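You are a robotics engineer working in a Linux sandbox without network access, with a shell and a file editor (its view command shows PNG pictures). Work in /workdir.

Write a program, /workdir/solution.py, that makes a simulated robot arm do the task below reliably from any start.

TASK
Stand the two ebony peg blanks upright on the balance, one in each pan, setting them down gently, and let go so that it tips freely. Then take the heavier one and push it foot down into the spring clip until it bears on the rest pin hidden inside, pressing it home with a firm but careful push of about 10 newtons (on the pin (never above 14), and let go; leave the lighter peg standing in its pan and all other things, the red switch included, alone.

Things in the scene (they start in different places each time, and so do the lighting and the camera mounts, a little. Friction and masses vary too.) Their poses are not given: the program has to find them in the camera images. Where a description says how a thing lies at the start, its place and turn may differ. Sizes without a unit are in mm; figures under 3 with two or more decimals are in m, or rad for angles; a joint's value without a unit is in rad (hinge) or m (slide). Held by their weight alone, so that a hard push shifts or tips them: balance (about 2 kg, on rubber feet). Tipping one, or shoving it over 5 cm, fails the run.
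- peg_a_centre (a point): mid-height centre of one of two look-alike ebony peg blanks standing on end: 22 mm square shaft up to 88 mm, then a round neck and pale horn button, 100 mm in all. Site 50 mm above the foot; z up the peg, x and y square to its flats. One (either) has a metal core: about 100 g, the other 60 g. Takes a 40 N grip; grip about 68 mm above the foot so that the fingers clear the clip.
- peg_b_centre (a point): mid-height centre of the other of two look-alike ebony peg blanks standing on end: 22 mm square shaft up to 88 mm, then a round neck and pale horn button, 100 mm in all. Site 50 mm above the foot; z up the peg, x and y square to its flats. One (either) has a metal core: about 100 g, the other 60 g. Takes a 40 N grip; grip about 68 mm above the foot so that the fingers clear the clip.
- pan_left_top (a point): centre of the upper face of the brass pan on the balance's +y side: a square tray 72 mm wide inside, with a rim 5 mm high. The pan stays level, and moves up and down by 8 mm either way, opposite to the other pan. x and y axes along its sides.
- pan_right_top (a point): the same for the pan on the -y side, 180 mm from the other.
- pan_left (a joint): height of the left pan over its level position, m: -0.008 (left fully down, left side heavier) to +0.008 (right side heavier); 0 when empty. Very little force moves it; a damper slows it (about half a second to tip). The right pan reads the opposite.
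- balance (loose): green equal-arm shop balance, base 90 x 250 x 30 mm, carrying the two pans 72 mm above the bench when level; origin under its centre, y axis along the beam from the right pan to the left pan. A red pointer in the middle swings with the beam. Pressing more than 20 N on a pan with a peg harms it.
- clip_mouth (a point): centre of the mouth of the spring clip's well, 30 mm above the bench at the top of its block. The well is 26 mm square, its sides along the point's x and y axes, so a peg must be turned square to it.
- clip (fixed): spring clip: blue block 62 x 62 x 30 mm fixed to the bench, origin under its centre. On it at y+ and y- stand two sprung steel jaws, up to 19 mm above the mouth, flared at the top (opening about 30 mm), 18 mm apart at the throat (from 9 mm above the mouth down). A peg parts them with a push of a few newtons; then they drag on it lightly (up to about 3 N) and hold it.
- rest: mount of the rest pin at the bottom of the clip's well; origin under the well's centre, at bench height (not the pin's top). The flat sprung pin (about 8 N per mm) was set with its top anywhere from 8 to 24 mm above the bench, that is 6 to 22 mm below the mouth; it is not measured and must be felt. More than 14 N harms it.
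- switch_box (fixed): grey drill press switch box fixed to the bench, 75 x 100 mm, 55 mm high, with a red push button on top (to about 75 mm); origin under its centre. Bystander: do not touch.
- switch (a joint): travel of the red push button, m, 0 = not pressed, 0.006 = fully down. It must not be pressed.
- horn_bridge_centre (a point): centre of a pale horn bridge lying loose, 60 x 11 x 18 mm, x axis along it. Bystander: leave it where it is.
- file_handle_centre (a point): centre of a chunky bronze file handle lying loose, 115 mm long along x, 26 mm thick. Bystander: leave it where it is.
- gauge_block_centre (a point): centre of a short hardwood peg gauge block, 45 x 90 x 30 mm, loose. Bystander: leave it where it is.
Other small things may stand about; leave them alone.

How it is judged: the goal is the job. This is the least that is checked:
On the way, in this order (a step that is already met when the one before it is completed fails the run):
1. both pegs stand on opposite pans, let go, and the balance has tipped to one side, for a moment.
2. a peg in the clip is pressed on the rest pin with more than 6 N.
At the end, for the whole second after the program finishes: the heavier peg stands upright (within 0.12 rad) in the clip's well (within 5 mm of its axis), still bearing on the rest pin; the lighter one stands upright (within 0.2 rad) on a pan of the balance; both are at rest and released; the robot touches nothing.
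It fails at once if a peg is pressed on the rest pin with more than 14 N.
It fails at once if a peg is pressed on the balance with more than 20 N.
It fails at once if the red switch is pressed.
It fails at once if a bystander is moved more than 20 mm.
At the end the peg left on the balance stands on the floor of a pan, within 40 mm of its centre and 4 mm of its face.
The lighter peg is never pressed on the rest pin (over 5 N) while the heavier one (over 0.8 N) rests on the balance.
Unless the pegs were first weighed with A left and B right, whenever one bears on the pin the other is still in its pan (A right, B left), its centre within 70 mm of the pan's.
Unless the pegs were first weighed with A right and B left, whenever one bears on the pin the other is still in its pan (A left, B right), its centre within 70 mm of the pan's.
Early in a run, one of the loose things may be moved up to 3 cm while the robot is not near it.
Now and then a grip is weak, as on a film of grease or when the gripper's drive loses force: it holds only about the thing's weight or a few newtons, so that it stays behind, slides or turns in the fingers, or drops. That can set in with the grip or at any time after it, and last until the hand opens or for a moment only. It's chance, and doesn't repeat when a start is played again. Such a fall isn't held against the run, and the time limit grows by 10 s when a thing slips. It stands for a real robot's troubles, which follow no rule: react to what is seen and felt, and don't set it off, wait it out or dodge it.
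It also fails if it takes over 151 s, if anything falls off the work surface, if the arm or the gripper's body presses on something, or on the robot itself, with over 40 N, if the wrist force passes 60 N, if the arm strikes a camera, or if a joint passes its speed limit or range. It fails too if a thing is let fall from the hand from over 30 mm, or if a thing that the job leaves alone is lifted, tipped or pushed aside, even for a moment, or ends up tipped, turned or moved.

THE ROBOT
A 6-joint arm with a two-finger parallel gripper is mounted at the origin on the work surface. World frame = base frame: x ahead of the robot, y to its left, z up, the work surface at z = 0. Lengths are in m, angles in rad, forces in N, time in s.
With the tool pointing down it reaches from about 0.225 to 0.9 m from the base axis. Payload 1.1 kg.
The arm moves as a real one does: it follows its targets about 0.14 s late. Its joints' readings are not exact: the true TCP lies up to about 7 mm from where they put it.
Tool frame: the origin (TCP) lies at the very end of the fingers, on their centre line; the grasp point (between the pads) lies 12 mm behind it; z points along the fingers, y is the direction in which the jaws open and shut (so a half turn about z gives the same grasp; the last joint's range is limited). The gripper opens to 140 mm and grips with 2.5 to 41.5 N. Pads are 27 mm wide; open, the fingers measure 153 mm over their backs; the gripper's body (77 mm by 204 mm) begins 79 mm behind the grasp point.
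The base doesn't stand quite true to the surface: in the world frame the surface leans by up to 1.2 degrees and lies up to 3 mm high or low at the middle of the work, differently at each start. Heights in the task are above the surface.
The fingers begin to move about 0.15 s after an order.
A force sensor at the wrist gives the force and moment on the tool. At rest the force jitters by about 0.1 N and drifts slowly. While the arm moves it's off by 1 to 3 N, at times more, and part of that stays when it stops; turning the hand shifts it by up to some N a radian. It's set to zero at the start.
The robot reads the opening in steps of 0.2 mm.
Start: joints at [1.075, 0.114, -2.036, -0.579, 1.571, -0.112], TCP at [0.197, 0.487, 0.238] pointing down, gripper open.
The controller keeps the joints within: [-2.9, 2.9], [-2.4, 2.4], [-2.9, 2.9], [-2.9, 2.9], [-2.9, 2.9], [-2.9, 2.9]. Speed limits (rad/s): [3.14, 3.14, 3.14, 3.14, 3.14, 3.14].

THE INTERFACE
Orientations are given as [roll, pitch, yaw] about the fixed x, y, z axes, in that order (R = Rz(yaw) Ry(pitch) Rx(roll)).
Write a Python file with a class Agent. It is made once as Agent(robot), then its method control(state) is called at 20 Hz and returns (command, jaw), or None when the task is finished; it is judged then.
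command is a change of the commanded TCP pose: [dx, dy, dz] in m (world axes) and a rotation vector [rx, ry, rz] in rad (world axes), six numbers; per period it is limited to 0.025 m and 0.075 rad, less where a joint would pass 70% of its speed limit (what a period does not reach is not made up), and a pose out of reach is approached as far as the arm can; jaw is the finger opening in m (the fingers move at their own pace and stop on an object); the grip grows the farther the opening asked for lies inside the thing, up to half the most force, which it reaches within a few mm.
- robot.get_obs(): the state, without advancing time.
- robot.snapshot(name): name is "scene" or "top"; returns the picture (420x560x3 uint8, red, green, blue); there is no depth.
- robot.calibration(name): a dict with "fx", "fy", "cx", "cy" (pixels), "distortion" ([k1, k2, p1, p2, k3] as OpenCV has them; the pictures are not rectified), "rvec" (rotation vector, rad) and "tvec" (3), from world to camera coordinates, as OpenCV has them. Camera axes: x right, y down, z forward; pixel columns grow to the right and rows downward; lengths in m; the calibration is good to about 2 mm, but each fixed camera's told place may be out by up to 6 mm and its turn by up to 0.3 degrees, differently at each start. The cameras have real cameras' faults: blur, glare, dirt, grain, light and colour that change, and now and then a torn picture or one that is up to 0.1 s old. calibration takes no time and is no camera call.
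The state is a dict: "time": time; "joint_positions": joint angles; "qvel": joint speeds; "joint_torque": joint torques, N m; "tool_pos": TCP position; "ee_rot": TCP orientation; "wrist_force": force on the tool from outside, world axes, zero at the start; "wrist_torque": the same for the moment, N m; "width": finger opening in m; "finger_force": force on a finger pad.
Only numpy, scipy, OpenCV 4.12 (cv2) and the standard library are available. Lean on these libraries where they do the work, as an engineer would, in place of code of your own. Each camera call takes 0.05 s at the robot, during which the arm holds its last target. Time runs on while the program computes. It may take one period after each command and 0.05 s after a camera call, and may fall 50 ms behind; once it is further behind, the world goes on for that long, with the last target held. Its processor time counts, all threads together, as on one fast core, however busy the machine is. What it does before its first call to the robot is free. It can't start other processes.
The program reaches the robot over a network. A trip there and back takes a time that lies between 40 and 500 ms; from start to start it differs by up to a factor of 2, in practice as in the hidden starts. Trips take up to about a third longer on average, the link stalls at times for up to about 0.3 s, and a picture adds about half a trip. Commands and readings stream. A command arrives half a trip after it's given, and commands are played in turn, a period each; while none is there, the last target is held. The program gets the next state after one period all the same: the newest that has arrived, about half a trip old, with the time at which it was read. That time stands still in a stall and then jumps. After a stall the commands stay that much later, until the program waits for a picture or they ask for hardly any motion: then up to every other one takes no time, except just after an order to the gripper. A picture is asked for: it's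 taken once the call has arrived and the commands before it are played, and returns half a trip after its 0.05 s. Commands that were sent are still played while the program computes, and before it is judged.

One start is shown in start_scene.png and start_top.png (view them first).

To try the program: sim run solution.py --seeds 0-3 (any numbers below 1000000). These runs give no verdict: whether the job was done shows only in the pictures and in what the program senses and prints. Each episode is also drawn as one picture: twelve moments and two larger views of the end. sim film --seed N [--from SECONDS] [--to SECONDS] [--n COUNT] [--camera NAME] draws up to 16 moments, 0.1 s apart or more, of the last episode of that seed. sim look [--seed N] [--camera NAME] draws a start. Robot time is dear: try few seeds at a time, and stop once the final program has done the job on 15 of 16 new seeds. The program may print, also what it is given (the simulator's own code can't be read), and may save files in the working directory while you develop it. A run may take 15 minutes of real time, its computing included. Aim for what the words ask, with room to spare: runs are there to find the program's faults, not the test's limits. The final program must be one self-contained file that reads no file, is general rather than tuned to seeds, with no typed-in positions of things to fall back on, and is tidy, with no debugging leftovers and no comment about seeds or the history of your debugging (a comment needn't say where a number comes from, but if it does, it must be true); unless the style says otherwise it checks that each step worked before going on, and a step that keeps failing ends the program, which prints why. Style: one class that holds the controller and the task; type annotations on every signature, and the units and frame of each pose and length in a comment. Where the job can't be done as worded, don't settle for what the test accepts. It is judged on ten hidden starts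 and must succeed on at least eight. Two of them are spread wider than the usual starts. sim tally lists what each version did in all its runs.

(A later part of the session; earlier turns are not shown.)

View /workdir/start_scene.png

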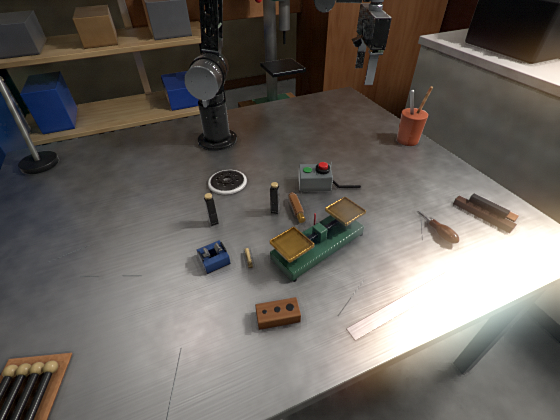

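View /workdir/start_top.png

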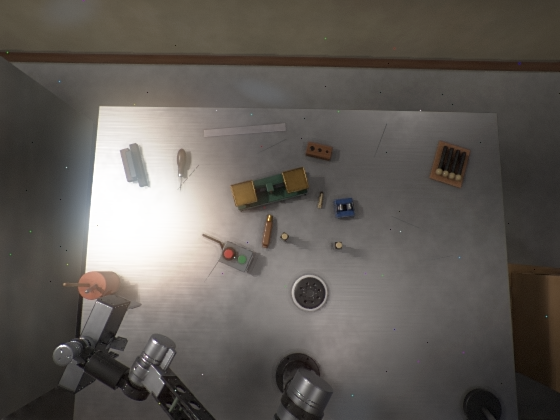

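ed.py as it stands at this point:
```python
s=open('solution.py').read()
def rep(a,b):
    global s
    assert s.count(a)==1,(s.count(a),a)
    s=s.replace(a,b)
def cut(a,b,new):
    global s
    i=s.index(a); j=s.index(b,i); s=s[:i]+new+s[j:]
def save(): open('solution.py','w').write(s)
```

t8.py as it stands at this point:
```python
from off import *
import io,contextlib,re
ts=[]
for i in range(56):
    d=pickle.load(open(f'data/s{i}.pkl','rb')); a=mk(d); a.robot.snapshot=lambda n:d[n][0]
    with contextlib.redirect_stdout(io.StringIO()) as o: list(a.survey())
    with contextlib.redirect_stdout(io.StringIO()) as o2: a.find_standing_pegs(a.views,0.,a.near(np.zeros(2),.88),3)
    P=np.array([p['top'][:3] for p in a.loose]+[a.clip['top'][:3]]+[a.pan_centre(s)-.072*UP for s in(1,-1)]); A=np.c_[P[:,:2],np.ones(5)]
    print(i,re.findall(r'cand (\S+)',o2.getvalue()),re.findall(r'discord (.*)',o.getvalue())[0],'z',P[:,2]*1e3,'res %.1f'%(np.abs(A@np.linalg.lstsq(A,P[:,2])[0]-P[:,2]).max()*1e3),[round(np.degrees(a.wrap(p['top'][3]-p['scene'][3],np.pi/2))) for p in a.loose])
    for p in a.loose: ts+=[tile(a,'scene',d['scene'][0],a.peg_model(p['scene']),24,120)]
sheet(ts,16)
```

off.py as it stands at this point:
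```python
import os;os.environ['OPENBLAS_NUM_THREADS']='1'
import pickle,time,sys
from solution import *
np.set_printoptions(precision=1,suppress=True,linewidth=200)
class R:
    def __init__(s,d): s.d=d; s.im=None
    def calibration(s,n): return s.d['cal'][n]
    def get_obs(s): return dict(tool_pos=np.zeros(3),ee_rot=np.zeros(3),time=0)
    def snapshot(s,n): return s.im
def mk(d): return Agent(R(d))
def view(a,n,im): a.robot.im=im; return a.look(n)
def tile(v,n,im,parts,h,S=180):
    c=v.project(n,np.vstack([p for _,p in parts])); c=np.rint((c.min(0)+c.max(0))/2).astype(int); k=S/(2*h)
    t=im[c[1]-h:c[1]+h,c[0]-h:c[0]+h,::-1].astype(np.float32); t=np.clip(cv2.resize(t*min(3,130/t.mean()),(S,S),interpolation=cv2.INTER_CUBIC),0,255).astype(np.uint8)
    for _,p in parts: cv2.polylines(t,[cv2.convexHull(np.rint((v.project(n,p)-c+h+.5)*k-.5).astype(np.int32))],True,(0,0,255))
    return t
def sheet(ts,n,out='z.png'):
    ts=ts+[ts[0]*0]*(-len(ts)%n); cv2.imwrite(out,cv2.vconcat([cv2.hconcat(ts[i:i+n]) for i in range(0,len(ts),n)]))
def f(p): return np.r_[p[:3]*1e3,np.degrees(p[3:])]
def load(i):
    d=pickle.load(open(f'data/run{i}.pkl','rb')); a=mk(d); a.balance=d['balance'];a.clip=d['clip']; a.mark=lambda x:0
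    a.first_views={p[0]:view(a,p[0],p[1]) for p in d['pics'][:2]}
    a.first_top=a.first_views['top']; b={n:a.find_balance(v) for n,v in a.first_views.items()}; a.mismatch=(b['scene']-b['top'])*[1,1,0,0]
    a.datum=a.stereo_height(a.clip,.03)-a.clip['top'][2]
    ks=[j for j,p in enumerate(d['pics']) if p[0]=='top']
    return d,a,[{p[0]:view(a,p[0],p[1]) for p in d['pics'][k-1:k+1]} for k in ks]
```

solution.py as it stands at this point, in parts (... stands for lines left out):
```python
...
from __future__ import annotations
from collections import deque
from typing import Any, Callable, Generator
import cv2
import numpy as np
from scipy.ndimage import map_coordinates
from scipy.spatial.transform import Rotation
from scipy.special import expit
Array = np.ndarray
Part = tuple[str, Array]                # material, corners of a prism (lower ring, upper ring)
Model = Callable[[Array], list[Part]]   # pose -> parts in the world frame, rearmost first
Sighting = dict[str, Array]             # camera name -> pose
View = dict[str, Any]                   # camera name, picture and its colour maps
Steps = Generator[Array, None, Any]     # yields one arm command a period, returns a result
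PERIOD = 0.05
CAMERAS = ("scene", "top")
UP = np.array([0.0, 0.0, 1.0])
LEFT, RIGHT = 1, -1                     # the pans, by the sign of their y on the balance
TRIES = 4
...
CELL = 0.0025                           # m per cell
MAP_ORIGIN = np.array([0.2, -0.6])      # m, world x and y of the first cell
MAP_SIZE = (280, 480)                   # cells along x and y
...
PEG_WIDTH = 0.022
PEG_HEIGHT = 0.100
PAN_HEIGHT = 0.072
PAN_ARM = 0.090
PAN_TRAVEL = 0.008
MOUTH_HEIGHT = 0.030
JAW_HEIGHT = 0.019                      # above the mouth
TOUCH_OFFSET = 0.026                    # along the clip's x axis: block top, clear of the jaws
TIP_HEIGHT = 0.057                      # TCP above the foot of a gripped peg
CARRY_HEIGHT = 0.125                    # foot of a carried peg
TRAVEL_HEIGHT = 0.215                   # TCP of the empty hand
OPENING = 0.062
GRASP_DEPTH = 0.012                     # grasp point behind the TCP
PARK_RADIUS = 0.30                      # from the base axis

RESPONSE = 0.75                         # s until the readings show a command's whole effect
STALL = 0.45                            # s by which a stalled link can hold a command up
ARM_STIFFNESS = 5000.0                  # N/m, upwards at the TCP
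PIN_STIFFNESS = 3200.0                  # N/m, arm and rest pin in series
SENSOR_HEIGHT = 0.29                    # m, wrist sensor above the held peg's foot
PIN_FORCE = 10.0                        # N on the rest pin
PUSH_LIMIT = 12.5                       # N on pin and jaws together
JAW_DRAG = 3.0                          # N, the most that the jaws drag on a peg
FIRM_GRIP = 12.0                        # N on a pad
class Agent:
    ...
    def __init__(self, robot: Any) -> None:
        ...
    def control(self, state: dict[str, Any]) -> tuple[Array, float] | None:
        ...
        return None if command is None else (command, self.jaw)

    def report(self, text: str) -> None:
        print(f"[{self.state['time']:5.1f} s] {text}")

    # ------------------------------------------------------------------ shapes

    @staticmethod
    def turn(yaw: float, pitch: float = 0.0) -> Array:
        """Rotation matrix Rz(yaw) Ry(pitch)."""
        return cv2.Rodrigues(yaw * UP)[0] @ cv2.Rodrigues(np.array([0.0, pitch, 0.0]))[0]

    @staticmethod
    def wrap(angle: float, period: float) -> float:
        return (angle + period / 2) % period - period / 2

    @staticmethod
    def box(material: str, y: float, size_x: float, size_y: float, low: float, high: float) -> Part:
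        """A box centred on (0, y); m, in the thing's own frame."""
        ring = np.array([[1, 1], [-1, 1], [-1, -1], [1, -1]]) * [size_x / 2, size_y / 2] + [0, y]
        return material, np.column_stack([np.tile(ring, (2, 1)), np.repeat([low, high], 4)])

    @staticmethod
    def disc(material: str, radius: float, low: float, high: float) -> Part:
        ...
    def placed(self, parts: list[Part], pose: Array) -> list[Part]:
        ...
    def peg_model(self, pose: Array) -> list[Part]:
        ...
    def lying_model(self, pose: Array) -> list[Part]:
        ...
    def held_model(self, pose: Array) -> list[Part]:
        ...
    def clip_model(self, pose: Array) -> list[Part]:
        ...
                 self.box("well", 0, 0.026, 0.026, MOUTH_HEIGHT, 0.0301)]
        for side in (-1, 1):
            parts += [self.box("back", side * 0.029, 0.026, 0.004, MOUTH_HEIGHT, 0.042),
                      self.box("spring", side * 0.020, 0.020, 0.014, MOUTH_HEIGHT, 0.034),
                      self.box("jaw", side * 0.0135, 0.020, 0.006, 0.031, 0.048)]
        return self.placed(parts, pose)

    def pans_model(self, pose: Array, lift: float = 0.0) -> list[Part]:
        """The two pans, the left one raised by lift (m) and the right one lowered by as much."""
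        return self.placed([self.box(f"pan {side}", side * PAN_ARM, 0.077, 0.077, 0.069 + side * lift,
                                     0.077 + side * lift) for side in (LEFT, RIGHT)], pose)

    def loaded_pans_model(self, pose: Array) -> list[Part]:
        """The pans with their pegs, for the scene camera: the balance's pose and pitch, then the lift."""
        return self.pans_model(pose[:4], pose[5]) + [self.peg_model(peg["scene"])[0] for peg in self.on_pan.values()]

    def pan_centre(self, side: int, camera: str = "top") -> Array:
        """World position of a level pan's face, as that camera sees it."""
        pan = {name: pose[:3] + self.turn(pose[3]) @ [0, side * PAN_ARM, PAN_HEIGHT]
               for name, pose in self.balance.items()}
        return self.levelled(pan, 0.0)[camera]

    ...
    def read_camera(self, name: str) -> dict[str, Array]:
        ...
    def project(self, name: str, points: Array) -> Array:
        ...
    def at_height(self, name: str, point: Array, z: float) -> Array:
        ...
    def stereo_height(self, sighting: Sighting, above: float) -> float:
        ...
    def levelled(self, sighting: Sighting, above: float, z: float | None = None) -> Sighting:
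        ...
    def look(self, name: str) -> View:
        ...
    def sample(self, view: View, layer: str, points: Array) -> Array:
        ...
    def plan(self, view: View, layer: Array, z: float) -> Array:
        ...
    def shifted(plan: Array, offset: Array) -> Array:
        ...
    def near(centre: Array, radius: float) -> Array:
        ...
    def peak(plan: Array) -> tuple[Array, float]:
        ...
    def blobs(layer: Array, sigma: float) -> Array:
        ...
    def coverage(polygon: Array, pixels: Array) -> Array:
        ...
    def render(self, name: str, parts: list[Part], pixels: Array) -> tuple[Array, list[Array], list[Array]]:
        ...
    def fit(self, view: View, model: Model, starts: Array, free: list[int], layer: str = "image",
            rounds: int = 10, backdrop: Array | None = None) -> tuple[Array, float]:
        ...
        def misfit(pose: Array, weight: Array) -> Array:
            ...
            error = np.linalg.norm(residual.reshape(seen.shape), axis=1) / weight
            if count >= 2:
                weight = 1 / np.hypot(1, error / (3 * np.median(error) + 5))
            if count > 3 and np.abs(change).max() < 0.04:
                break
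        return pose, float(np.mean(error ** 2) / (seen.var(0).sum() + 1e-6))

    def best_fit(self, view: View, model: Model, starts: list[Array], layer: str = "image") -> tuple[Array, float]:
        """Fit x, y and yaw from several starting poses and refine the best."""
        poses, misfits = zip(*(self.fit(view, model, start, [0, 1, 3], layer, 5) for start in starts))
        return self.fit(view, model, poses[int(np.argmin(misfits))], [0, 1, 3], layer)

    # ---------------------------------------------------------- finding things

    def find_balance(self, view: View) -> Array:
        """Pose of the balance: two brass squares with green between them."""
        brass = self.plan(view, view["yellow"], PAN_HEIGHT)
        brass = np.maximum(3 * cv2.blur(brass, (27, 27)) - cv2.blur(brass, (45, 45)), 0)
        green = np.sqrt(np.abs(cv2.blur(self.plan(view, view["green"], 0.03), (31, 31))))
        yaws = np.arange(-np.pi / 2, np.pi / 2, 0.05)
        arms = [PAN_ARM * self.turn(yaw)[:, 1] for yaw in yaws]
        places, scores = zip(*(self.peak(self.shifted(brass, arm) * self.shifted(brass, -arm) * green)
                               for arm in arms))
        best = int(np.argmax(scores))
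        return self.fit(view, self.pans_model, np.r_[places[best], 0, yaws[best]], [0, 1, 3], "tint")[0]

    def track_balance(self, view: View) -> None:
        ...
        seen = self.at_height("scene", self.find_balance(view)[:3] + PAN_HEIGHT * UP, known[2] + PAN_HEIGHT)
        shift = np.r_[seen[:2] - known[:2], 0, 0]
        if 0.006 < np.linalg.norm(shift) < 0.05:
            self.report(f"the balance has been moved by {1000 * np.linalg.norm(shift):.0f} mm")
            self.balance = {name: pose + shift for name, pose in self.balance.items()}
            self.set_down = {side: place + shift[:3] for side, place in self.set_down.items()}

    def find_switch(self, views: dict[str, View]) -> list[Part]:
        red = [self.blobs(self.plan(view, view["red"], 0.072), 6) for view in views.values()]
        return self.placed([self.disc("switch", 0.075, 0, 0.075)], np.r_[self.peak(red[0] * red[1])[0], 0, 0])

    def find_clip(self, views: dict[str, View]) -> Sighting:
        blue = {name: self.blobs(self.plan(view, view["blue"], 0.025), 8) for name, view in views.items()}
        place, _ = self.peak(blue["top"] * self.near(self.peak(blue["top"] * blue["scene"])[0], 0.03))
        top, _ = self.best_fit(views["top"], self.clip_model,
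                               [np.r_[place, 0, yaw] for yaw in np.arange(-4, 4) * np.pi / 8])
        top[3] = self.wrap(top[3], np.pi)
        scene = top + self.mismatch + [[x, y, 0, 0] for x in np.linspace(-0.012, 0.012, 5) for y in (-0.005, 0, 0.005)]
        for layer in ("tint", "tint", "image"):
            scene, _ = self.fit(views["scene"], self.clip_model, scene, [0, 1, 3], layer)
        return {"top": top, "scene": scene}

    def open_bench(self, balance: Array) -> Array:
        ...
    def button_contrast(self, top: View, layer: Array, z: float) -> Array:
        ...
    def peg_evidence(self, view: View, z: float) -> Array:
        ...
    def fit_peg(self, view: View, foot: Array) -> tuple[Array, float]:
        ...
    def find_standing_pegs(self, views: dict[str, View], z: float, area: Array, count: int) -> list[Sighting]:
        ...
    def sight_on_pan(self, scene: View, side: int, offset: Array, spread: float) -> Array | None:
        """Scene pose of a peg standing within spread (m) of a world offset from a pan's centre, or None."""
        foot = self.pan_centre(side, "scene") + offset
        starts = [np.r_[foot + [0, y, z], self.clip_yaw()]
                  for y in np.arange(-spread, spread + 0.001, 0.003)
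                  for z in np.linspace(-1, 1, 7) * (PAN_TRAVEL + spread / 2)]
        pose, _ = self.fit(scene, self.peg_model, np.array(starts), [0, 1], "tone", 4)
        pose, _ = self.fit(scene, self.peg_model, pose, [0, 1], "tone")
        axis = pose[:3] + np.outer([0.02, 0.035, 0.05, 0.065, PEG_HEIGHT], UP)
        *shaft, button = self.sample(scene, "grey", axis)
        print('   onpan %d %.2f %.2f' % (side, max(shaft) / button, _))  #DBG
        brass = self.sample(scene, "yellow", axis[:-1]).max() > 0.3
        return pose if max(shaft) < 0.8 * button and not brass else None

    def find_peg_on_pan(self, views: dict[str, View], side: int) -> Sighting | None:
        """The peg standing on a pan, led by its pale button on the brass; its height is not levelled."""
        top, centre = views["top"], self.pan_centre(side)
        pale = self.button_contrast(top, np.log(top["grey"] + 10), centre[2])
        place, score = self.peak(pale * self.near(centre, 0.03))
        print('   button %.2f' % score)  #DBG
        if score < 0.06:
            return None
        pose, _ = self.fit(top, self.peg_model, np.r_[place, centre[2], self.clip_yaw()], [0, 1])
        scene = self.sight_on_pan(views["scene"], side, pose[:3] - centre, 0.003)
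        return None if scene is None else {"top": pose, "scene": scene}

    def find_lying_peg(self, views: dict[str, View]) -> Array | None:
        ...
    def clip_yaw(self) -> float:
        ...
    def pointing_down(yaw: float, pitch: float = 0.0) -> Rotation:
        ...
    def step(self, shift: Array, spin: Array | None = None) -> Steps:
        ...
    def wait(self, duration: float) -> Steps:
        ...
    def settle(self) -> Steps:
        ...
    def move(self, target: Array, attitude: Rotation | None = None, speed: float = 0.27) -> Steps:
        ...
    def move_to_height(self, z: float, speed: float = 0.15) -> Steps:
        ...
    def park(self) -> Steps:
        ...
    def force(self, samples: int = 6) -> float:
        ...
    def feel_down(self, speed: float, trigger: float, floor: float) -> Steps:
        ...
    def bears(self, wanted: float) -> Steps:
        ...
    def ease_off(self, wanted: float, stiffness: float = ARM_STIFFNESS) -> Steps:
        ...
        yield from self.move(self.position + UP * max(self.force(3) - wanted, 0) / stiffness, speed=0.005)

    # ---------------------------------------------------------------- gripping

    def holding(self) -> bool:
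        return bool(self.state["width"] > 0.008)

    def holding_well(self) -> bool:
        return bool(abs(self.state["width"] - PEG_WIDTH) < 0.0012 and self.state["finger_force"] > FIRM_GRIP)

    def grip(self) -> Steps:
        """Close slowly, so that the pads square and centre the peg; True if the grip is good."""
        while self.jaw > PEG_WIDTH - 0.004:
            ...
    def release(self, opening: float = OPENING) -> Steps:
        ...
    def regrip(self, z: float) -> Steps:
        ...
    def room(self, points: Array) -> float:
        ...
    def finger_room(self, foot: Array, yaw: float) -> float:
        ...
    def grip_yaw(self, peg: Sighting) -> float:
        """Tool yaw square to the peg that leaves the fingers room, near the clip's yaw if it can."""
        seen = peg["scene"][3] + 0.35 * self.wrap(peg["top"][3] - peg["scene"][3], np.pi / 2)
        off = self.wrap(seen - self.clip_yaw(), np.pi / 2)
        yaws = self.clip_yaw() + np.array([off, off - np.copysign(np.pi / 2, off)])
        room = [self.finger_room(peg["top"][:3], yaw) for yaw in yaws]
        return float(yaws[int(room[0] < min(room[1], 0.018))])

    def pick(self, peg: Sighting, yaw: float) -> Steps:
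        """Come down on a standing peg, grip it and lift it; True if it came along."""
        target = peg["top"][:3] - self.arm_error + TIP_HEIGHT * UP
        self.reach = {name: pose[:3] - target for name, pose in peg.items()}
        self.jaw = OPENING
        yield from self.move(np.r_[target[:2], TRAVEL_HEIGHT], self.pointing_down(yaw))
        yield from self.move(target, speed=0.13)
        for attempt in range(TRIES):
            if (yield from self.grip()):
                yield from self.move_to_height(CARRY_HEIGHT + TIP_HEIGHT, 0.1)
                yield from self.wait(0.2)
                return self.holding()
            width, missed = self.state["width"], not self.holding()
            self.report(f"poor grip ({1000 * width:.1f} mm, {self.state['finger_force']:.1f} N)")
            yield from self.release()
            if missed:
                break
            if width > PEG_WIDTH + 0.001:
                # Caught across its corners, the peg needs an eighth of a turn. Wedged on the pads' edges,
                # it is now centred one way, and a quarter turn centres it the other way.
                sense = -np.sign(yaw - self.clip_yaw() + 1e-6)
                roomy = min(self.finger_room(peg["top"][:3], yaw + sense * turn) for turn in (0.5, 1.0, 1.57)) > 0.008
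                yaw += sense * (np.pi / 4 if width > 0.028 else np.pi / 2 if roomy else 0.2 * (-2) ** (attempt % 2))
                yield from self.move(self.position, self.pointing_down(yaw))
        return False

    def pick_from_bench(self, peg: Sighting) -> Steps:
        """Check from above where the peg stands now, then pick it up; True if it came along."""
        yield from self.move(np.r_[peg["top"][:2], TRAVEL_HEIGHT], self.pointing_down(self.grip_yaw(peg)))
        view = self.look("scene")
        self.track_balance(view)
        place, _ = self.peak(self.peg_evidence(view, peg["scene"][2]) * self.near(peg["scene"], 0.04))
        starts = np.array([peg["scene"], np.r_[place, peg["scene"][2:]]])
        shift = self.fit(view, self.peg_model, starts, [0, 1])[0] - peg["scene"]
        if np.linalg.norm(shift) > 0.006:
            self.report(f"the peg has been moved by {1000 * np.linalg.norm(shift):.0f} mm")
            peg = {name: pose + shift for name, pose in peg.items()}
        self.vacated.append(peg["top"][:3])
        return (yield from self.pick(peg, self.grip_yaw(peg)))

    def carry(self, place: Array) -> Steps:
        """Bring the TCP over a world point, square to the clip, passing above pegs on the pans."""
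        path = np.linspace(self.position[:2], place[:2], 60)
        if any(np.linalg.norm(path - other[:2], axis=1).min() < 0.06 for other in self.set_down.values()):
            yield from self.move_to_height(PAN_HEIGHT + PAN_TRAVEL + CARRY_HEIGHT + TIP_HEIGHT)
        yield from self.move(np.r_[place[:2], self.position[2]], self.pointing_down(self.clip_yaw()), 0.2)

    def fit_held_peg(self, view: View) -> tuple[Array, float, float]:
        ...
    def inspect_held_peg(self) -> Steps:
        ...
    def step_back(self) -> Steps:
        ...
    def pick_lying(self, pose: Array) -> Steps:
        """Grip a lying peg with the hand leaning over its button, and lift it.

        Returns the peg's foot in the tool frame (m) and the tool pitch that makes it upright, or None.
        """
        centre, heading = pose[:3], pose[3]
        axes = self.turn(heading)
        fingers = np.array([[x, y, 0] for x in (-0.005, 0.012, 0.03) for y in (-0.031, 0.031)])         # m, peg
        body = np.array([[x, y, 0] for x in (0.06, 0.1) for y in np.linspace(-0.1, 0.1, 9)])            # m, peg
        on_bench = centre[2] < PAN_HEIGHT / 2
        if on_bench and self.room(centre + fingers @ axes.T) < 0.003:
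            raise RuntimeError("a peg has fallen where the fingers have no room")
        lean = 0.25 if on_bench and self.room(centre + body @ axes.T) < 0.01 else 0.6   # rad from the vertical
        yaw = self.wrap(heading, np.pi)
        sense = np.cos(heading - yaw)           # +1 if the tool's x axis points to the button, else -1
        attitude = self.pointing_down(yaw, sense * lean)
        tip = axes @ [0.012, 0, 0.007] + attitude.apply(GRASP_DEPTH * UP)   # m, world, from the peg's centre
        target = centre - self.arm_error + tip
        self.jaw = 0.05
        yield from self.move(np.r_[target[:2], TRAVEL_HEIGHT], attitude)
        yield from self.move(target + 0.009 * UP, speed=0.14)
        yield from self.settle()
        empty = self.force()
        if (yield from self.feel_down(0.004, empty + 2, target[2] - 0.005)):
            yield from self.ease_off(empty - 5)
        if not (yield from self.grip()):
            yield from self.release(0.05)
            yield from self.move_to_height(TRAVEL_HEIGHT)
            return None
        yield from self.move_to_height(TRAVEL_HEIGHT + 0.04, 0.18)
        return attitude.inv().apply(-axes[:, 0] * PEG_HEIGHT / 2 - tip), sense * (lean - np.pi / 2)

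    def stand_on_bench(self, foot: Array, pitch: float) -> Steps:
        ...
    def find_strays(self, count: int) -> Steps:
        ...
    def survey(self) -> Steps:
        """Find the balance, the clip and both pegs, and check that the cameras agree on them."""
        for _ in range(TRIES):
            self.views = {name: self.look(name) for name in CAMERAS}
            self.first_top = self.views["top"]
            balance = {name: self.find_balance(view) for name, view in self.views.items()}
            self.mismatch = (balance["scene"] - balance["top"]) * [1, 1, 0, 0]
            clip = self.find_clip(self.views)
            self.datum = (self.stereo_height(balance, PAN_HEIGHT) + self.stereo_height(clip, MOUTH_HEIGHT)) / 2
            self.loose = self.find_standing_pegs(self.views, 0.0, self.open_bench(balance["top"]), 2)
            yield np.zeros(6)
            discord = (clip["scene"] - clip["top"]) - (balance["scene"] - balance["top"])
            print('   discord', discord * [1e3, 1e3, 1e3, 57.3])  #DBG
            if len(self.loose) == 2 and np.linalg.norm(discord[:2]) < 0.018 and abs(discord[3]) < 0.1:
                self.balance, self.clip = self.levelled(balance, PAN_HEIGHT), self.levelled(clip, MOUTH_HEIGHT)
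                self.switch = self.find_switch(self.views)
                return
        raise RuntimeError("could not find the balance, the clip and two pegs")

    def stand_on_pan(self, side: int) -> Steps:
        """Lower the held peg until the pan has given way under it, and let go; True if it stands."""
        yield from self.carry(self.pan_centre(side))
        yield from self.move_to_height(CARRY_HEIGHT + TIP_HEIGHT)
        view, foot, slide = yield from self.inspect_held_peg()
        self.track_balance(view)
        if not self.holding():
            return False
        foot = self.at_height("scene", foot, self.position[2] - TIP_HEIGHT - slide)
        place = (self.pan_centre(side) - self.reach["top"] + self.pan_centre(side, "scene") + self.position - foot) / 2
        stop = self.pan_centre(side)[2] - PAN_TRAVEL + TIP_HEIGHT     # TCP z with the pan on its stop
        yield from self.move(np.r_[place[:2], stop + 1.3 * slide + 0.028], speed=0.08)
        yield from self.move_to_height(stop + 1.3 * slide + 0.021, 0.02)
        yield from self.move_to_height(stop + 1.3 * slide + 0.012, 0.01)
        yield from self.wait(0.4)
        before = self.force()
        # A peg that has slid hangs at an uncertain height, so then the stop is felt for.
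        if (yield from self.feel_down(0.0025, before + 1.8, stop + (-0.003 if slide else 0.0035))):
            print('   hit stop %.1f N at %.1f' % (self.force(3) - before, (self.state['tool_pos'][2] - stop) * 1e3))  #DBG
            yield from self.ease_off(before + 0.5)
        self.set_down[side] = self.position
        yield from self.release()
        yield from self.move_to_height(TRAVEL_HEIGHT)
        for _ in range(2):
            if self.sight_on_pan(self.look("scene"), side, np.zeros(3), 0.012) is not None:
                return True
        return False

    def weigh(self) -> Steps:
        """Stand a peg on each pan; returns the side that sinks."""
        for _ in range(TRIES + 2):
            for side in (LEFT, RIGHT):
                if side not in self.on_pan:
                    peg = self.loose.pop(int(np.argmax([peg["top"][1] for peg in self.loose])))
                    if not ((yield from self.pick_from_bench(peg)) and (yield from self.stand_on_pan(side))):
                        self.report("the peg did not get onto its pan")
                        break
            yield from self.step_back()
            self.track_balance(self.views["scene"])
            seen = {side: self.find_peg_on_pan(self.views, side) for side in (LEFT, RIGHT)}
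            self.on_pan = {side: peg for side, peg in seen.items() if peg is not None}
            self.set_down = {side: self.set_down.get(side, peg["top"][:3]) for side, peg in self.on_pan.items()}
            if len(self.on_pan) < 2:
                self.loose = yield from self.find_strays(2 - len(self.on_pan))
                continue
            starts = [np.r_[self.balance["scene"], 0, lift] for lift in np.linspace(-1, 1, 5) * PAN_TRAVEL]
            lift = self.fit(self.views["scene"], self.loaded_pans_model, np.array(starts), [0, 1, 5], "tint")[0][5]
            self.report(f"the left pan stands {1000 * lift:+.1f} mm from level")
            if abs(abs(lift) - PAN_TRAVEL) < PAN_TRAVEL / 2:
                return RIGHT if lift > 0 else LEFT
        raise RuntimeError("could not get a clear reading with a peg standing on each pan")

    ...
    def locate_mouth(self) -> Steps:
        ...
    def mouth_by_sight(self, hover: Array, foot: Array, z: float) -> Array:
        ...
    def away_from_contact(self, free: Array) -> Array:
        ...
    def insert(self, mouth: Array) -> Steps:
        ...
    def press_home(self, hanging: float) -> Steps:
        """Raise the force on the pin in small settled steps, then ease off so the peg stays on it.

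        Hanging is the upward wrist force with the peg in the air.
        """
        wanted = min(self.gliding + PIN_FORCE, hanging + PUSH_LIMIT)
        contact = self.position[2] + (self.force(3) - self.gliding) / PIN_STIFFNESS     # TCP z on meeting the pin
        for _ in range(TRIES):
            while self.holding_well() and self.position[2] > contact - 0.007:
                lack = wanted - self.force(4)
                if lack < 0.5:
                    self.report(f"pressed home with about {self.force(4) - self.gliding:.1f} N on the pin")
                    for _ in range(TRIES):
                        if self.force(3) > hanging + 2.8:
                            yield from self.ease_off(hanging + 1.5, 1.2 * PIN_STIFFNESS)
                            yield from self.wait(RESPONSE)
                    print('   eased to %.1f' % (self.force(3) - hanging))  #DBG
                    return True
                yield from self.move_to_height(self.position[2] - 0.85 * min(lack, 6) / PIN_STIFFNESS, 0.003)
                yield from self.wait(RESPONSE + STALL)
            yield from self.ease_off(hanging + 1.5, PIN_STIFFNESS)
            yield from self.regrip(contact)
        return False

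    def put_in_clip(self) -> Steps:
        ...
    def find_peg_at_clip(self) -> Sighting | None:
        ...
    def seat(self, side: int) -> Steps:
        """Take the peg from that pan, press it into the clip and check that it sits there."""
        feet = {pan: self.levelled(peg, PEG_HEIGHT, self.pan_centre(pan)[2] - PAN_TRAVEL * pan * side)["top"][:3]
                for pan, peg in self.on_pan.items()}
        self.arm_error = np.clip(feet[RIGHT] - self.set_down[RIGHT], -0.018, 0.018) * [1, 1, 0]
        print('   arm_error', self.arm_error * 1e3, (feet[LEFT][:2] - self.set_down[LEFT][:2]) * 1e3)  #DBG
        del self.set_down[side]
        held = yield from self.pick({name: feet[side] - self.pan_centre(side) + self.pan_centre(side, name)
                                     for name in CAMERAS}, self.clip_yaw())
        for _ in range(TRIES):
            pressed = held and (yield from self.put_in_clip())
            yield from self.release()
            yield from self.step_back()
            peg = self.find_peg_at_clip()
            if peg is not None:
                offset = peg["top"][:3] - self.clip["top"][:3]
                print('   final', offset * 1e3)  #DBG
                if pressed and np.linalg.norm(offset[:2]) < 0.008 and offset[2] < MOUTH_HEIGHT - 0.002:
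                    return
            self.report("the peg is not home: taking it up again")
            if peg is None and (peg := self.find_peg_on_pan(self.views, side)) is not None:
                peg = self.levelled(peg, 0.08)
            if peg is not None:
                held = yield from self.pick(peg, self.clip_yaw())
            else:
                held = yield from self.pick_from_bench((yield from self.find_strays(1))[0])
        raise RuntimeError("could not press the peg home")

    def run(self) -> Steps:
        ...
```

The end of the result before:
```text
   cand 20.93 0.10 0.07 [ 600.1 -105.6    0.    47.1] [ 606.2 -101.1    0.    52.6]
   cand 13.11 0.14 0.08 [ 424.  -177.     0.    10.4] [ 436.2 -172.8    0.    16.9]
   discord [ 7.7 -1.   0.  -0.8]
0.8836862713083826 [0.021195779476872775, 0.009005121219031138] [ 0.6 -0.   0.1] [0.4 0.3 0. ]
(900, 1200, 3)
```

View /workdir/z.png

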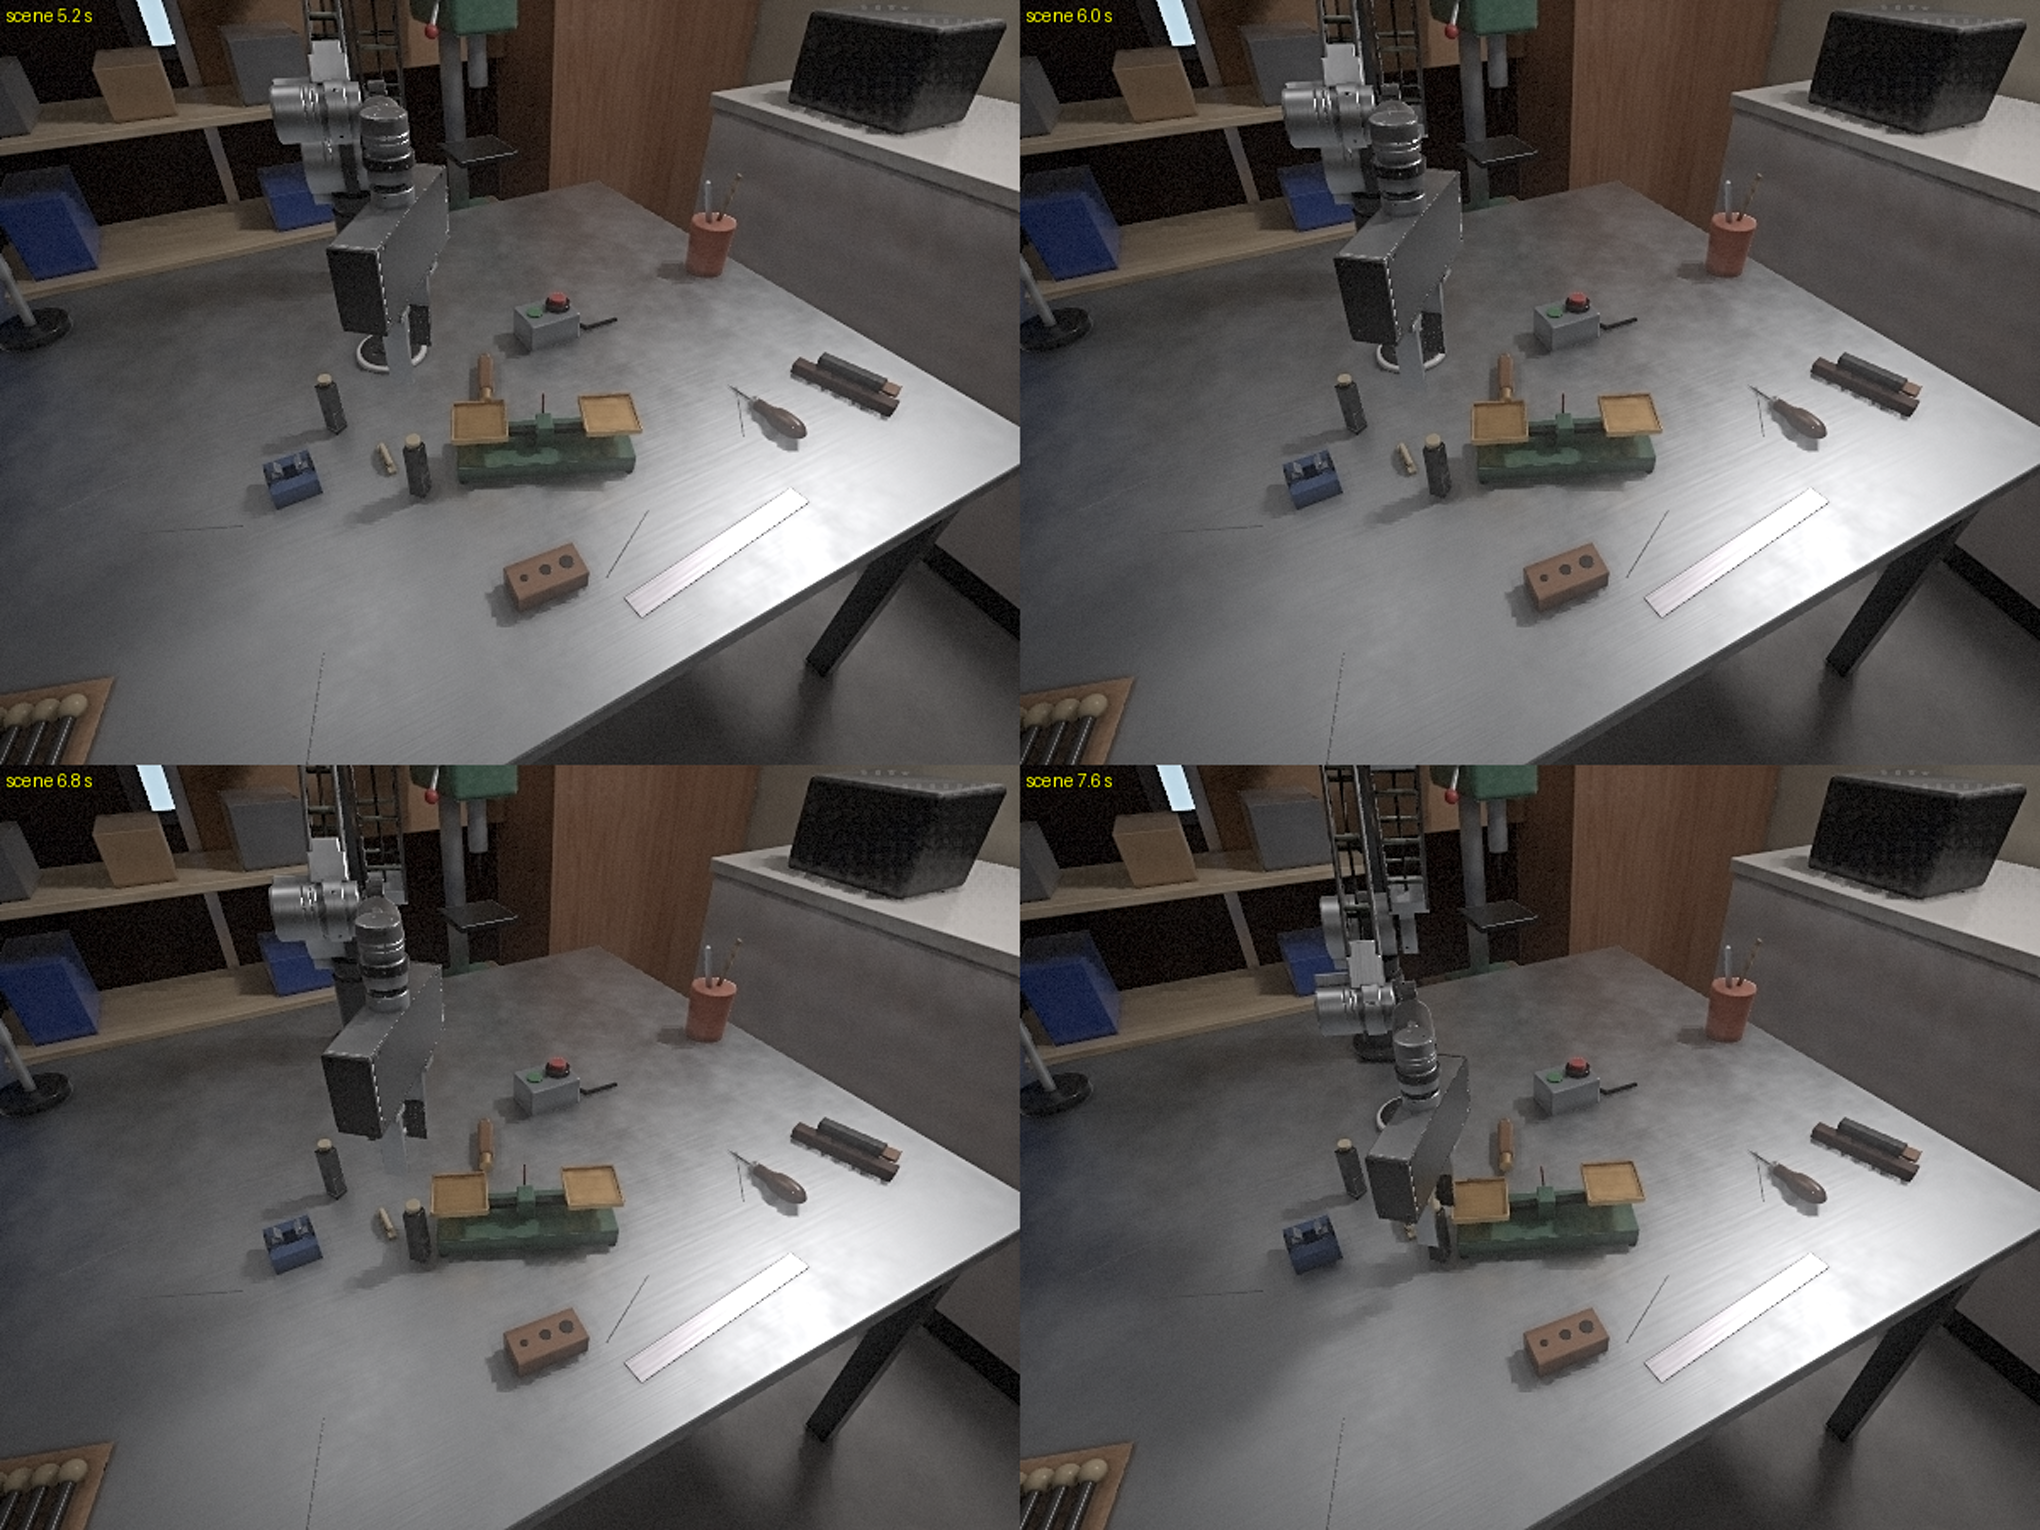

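```bash
cd /workdir; python3 - <<'E'
from ed import *
cut("    def find_balance","    def find_switch",'''    def find_balance(self, views: dict[str, View]) -> Sighting:
        """The balance: two brass squares with green between them."""
        brass = sum(self.plan(view, view["yellow"], PAN_HEIGHT) for view in views.values())
        brass = np.maximum(3 * cv2.blur(brass, (27, 27)) - cv2.blur(brass, (45, 45)), 0)
        green = sum(self.plan(view, view["green"], 0.03) for view in views.values())
        green = np.sqrt(np.abs(cv2.blur(green, (31, 31))))
        yaws = np.arange(-np.pi / 2, np.pi / 2, 0.05)
        arms = [PAN_ARM * self.turn(yaw)[:, 1] for yaw in yaws]
        places, scores = zip(*(self.peak(self.shifted(brass, arm) * self.shifted(brass, -arm) * green)
                               for arm in arms))
        best = int(np.argmax(scores))
        pose, balance = np.r_[places[best], 0, yaws[best]], {}
        for name in ("top", "scene"):
            pose, _ = self.fit(views[name], self.pans_model, self.around(pose, 0.016, 5), [0, 1], "tint", 3)
            pose, _ = self.fit(views[name], self.pans_model, pose, [0, 1, 3], "tint")
            balance[name] = pose
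        return balance

    def track_balance(self, view: View) -> None:
        """Follow the balance, which may have been moved since it was last seen."""
        known = np.r_[self.balance[view["name"]], 0, -PAN_TRAVEL * sum(self.set_down)]
        seen, _ = self.fit(view, self.pans_model, self.around(known, 0.03, 7), [0, 1], "tint", 4)
        seen, _ = self.fit(view, self.pans_model, seen, [0, 1], "tint")
        shift = (seen - known)[:4]
        print('   track', shift[:2] * 1e3)  #DBG
        self.balance = {name: pose + shift for name, pose in self.balance.items()}
        if np.linalg.norm(shift) > 0.006:
            self.report(f"the balance has been moved by {1000 * np.linalg.norm(shift):.0f} mm")

    def read_balance(self, scene: View) -> float:
        """Height (m) of the left pan over its level position."""
        starts = [np.r_[self.balance["scene"], 0, lift] for lift in np.linspace(-1, 1, 5) * PAN_TRAVEL]
        return float(self.fit(scene, self.loaded_pans_model, np.array(starts), [5], "tint")[0][5])

''')
cut("    def pans_model","    def pan_centre",'''    def pans_model(self, pose: Array) -> list[Part]:
        """The two pans; a sixth number in the pose raises the left one and lowers the right one (m)."""
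        lift = pose[5] if len(pose) > 5 else 0.0
        return self.placed([self.box(f"pan {side}", side * PAN_ARM, 0.077, 0.077, 0.069 + side * lift,
                                     0.077 + side * lift) for side in (LEFT, RIGHT)], pose[:4])

    def loaded_pans_model(self, pose: Array) -> list[Part]:
        """The pans, partly hidden from the scene camera by the pegs on them."""
        return self.pans_model(pose) + [self.peg_model(peg["scene"])[0] for peg in self.on_pan.values()]

''')
rep('''    def best_fit''','''    @staticmethod
    def around(pose: Array, spread: float, count: int) -> Array:
        """A square grid of count x count poses, up to spread (m) from a pose in world x and y."""
        offsets = np.linspace(-spread, spread, count)
        return np.array([np.r_[pose[:2] + [x, y], pose[2:]] for x in offsets for y in offsets])

    def best_fit''')
rep("top + self.mismatch + [[x, y, 0, 0] for x in np.linspace(-0.012, 0.012, 5) for y in (-0.005, 0, 0.005)]","self.around(top + self.mismatch, 0.01, 5)")
rep("balance = {name: self.find_balance(view) for name, view in self.views.items()}","balance = self.find_balance(self.views)")
rep('self.track_balance(self.views["scene"])','self.track_balance(self.views["top"])')
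cut("            starts = [np.r_[self.balance[\"scene\"], 0, lift] for lift in np.linspace(-1, 1, 5) * PAN_TRAVEL]\n            lift","            self.report(f\"the left pan",'''            lift = self.read_balance(self.views["scene"])
''')
rep("max(shaft) < 0.8 * button","max(shaft) < 0.9 * button")
rep("if score < 0.06:","if score < 0.04:")
rep('''                    peg = self.loose.pop(int(np.argmax([peg["top"][1] for peg in self.loose])))
''','''                    apart = [np.linalg.norm((peg["top"] - self.balance["top"])[:2]) for peg in self.loose]
                    peg = self.loose.pop(int(np.argmax(apart)))
''')
rep('''        seen = peg["scene"][3] + 0.35 * self.wrap(peg["top"][3] - peg["scene"][3], np.pi / 2)
        off = self.wrap(seen - ''','''        off = self.wrap(peg["scene"][3] - ''')
cut("    def pick(self","    def pick_from_bench",'''    def pick(self, peg: Sighting, yaw: float, room: float = np.inf) -> Steps:
        """Come down on a standing peg, grip it and lift it; True if it came along.

        With little room (m) for the fingers, it feels its way down and grips where it is stopped.
        """
        target = peg["top"][:3] - self.arm_error + TIP_HEIGHT * UP
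        opening = self.jaw = OPENING if room > 0.015 else NARROW_OPENING
        yield from self.move(np.r_[target[:2], TRAVEL_HEIGHT], self.pointing_down(yaw))
        if room > 0.04:
            yield from self.move(target, speed=0.13)
        else:
            yield from self.move(target + 0.022 * UP, speed=0.1)
            yield from self.settle()
            empty = self.force()
            if (yield from self.feel_down(0.005, empty + 2.5, target[2])):
                self.report("a finger has met something: gripping higher up")
                yield from self.ease_off(empty - 5)
        self.reach = {name: pose[:3] - self.position for name, pose in peg.items()}
        sense, last_skew = 1, np.inf
        for _ in range(TRIES + 1):
            if (yield from self.grip()):
                yield from self.move_to_height(CARRY_HEIGHT + self.hang(), 0.1)
                yield from self.wait(0.2)
                return self.holding()
            width, missed = self.state["width"], not self.holding()
            self.report(f"poor grip ({1000 * width:.1f} mm, {self.state['finger_force']:.1f} N)")
            yield from self.release(opening)
            if missed:
                break
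            # The width tells how far the peg is askew between the pads, but not which way.
            skew = np.arcsin(min(width / (PEG_WIDTH * np.sqrt(2)), 1)) - np.pi / 4
            if skew > 0.04:
                sense, last_skew = -sense if skew > last_skew else sense, skew
                yaw += 1.15 * sense * skew
                yield from self.move(self.position, self.pointing_down(yaw))
        return False

''')
rep('''        return (yield from self.pick(peg, self.grip_yaw(peg)))''','''        yaw = self.grip_yaw(peg)
        return (yield from self.pick(peg, yaw, self.finger_room(peg["top"][:3], yaw)))''')
rep('''    def holding_well''','''    def hang(self) -> float:
        """Height (m) of the TCP over the peg's foot when it was gripped."""
        return float(-self.reach["top"][2])

    def holding_well''')
rep("OPENING = 0.062\n","OPENING = 0.062\nNARROW_OPENING = 0.052\n")
rep("self.jaw = 0.05\n","self.jaw = NARROW_OPENING\n"); rep("self.release(0.05)","self.release(NARROW_OPENING)")
rep("CARRY_HEIGHT + TIP_HEIGHT)\n        view","CARRY_HEIGHT + self.hang())\n        view")
rep("PAN_TRAVEL + CARRY_HEIGHT + TIP_HEIGHT","PAN_TRAVEL + CARRY_HEIGHT + self.hang()")
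rep("self.position[2] - TIP_HEIGHT - slide","self.position[2] - self.hang() - slide")
rep("- PAN_TRAVEL + TIP_HEIGHT     #","- PAN_TRAVEL + self.hang()    #")
rep("1.2 * PIN_STIFFNESS","1.5 * PIN_STIFFNESS")
rep("        self.arm_error = np.clip(feet[RIGHT] - self.set_down[RIGHT], -0.018, 0.018) * [1, 1, 0]\n","""        error = (feet[RIGHT] - self.set_down[RIGHT]) * [1, 1, 0]
        if np.linalg.norm(error) < 0.018:
            self.arm_error = error
""")
save()
E
sed -i "s/b={n:a.find_balance(v) for n,v in a.first_views.items()}/b=a.find_balance(a.first_views)/" off.py
python3 t8.py | sed 's/.*res/res/' | awk '{printf "%s ",$2}'; echo
cat > t9.py <<'E'
from off import *
for i in [*range(13),22,30,40]:
    d,a,Vs=load(i); print('seed',i); a.balance=a.levelled(a.find_balance(Vs[0]),.072)
    k=[j for j,p in enumerate(d['pics']) if p[0]=='top'][1]; t0=time.process_time()
    for j in(2,3,5,6):
        if j==5: a.set_down={1:0}
        a.track_balance(view(a,'scene',d['pics'][j][1]))
    a.set_down={}; a.track_balance(Vs[1]['top']); t=time.process_time()-t0
    a.on_pan={s:a.find_peg_on_pan(Vs[1],s) for s in(1,-1)}; print('LIFT %.1f'%(a.read_balance(Vs[1]['scene'])*1e3),'%.1fs'%t,[a.find_peg_on_pan(Vs[-1],s) is not None for s in(1,-1)])
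E
python3 t9.py | grep -v 'button\|onpan\|moved'| tr '\n' ' ' | sed 's/seed/\nseed/g;s/track//g;s/  */ /g'
```

```text
0.8 1.3 0.4 0.5 1.3 0.3 1.1 0.2 0.8 0.1 1.4 1.0 0.3 0.7 0.0 0.7 0.6 0.4 0.6 1.2 1.8 1.6 1.3 0.4 1.1 0.4 0.8 0.2 0.6 1.1 0.2 0.1 0.5 1.1 1.3 0.8 0.6 1.8 0.4 0.4 3.7 0.7 0.2 1.0 0.9 0.5 0.7 1.1 1.1 1.2 0.5 0.3 0.6 1.0 0.4 1.3 

seed 0 [-0.2 -0.1] [ 3.3 -17.4] [ 0.4 -0.3] [ 0.4 -0.1] [ 0.2 -0.1] LIFT -7.3 0.5s [False, True] 
seed 1 [ 23. -10.1] [-0. 0.] [0.3 0.1] [ 0.1 -0. ] [ 0.3 -0.8] LIFT -8.2 0.5s [False, True] 
seed 2 [14.4 10.2] [0. 0.1] [ 0.3 -0. ] [ 0.2 -0.1] [0.5 0.7] LIFT 8.1 0.6s [True, False] 
seed 3 [20.1 -7.5] [ 0.2 -0. ] [ 0.1 -0.1] [ 0.1 -0. ] [0.6 0.3] LIFT 7.4 0.5s [True, False] 
seed 4 [-0. 0.1] [18.3 -8.9] [ 0.1 -0.1] [ 0.1 -0.1] [-0.5 -0.4] LIFT -7.8 0.5s [False, True] 
seed 5 [0. 0.] [-25.8 11.7] [-0. -0.2] [0.3 0.2] [0.3 1.5] LIFT 7.8 0.6s [True, False] 
seed 6 [23.8 -2.6] [ 0.1 -0. ] [-0. -0.2] [0.3 0.1] [-0.7 0.9] LIFT 8.2 0.6s [True, False] 
seed 7 [0. 0.1] [-13.6 -7.7] [ 0. -0.] [-0. -0.] [0.1 1.2] LIFT 8.4 0.5s [True, False] 
seed 8 [15.2 3. ] [0. 0.] [-0.5 0.2] [ 0.1 -0. ] [ 0.6 -0.9] LIFT -9.2 0.6s [False, True] 
seed 9 [18.9 7.6] [-0. 0.] [ 0.2 -0.3] [0.2 0. ] [0.3 2.4] LIFT 7.7 0.5s [True, True] 
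seed 10 [ 0.1 -0. ] [ 7. -20.1] [ 0.1 -0. ] [ 0.1 -0. ] [-1.1 -0.5] LIFT -7.8 0.6s [False, True] 
seed 11 [-8.3 25.6] [-0. -0.] [-0.1 0.1] [ 0.1 -0.1] [ 0.4 -0.4] LIFT -8.0 0.5s [False, True] 
seed 12 [-12.9 9. ] [0.1 0. ] [ 0.1 -0.1] [ 0.2 -0. ] [-0.4 0.2] LIFT -8.5 0.6s [False, True] 
seed 22 [-0.2 -0.3] [ 18.7 -10.2] [ 0.1 -0.2] [-0.2 -0.2] [-0.4 -0.1] LIFT -8.0 0.6s [False, True] 
seed 30 [-0.1 -0. ] [16.5 11.7] [0.2 0.2] [0.1 0. ] [0.8 0.4] LIFT 7.2 0.6s [True, False] 
seed 40 [0.4 0.3] [ 1.5 21.6] [ 0.8 -0.2] [-0.1 -0.1] [-0.9 0.3] LIFT 8.5 0.6s [True, False]
```

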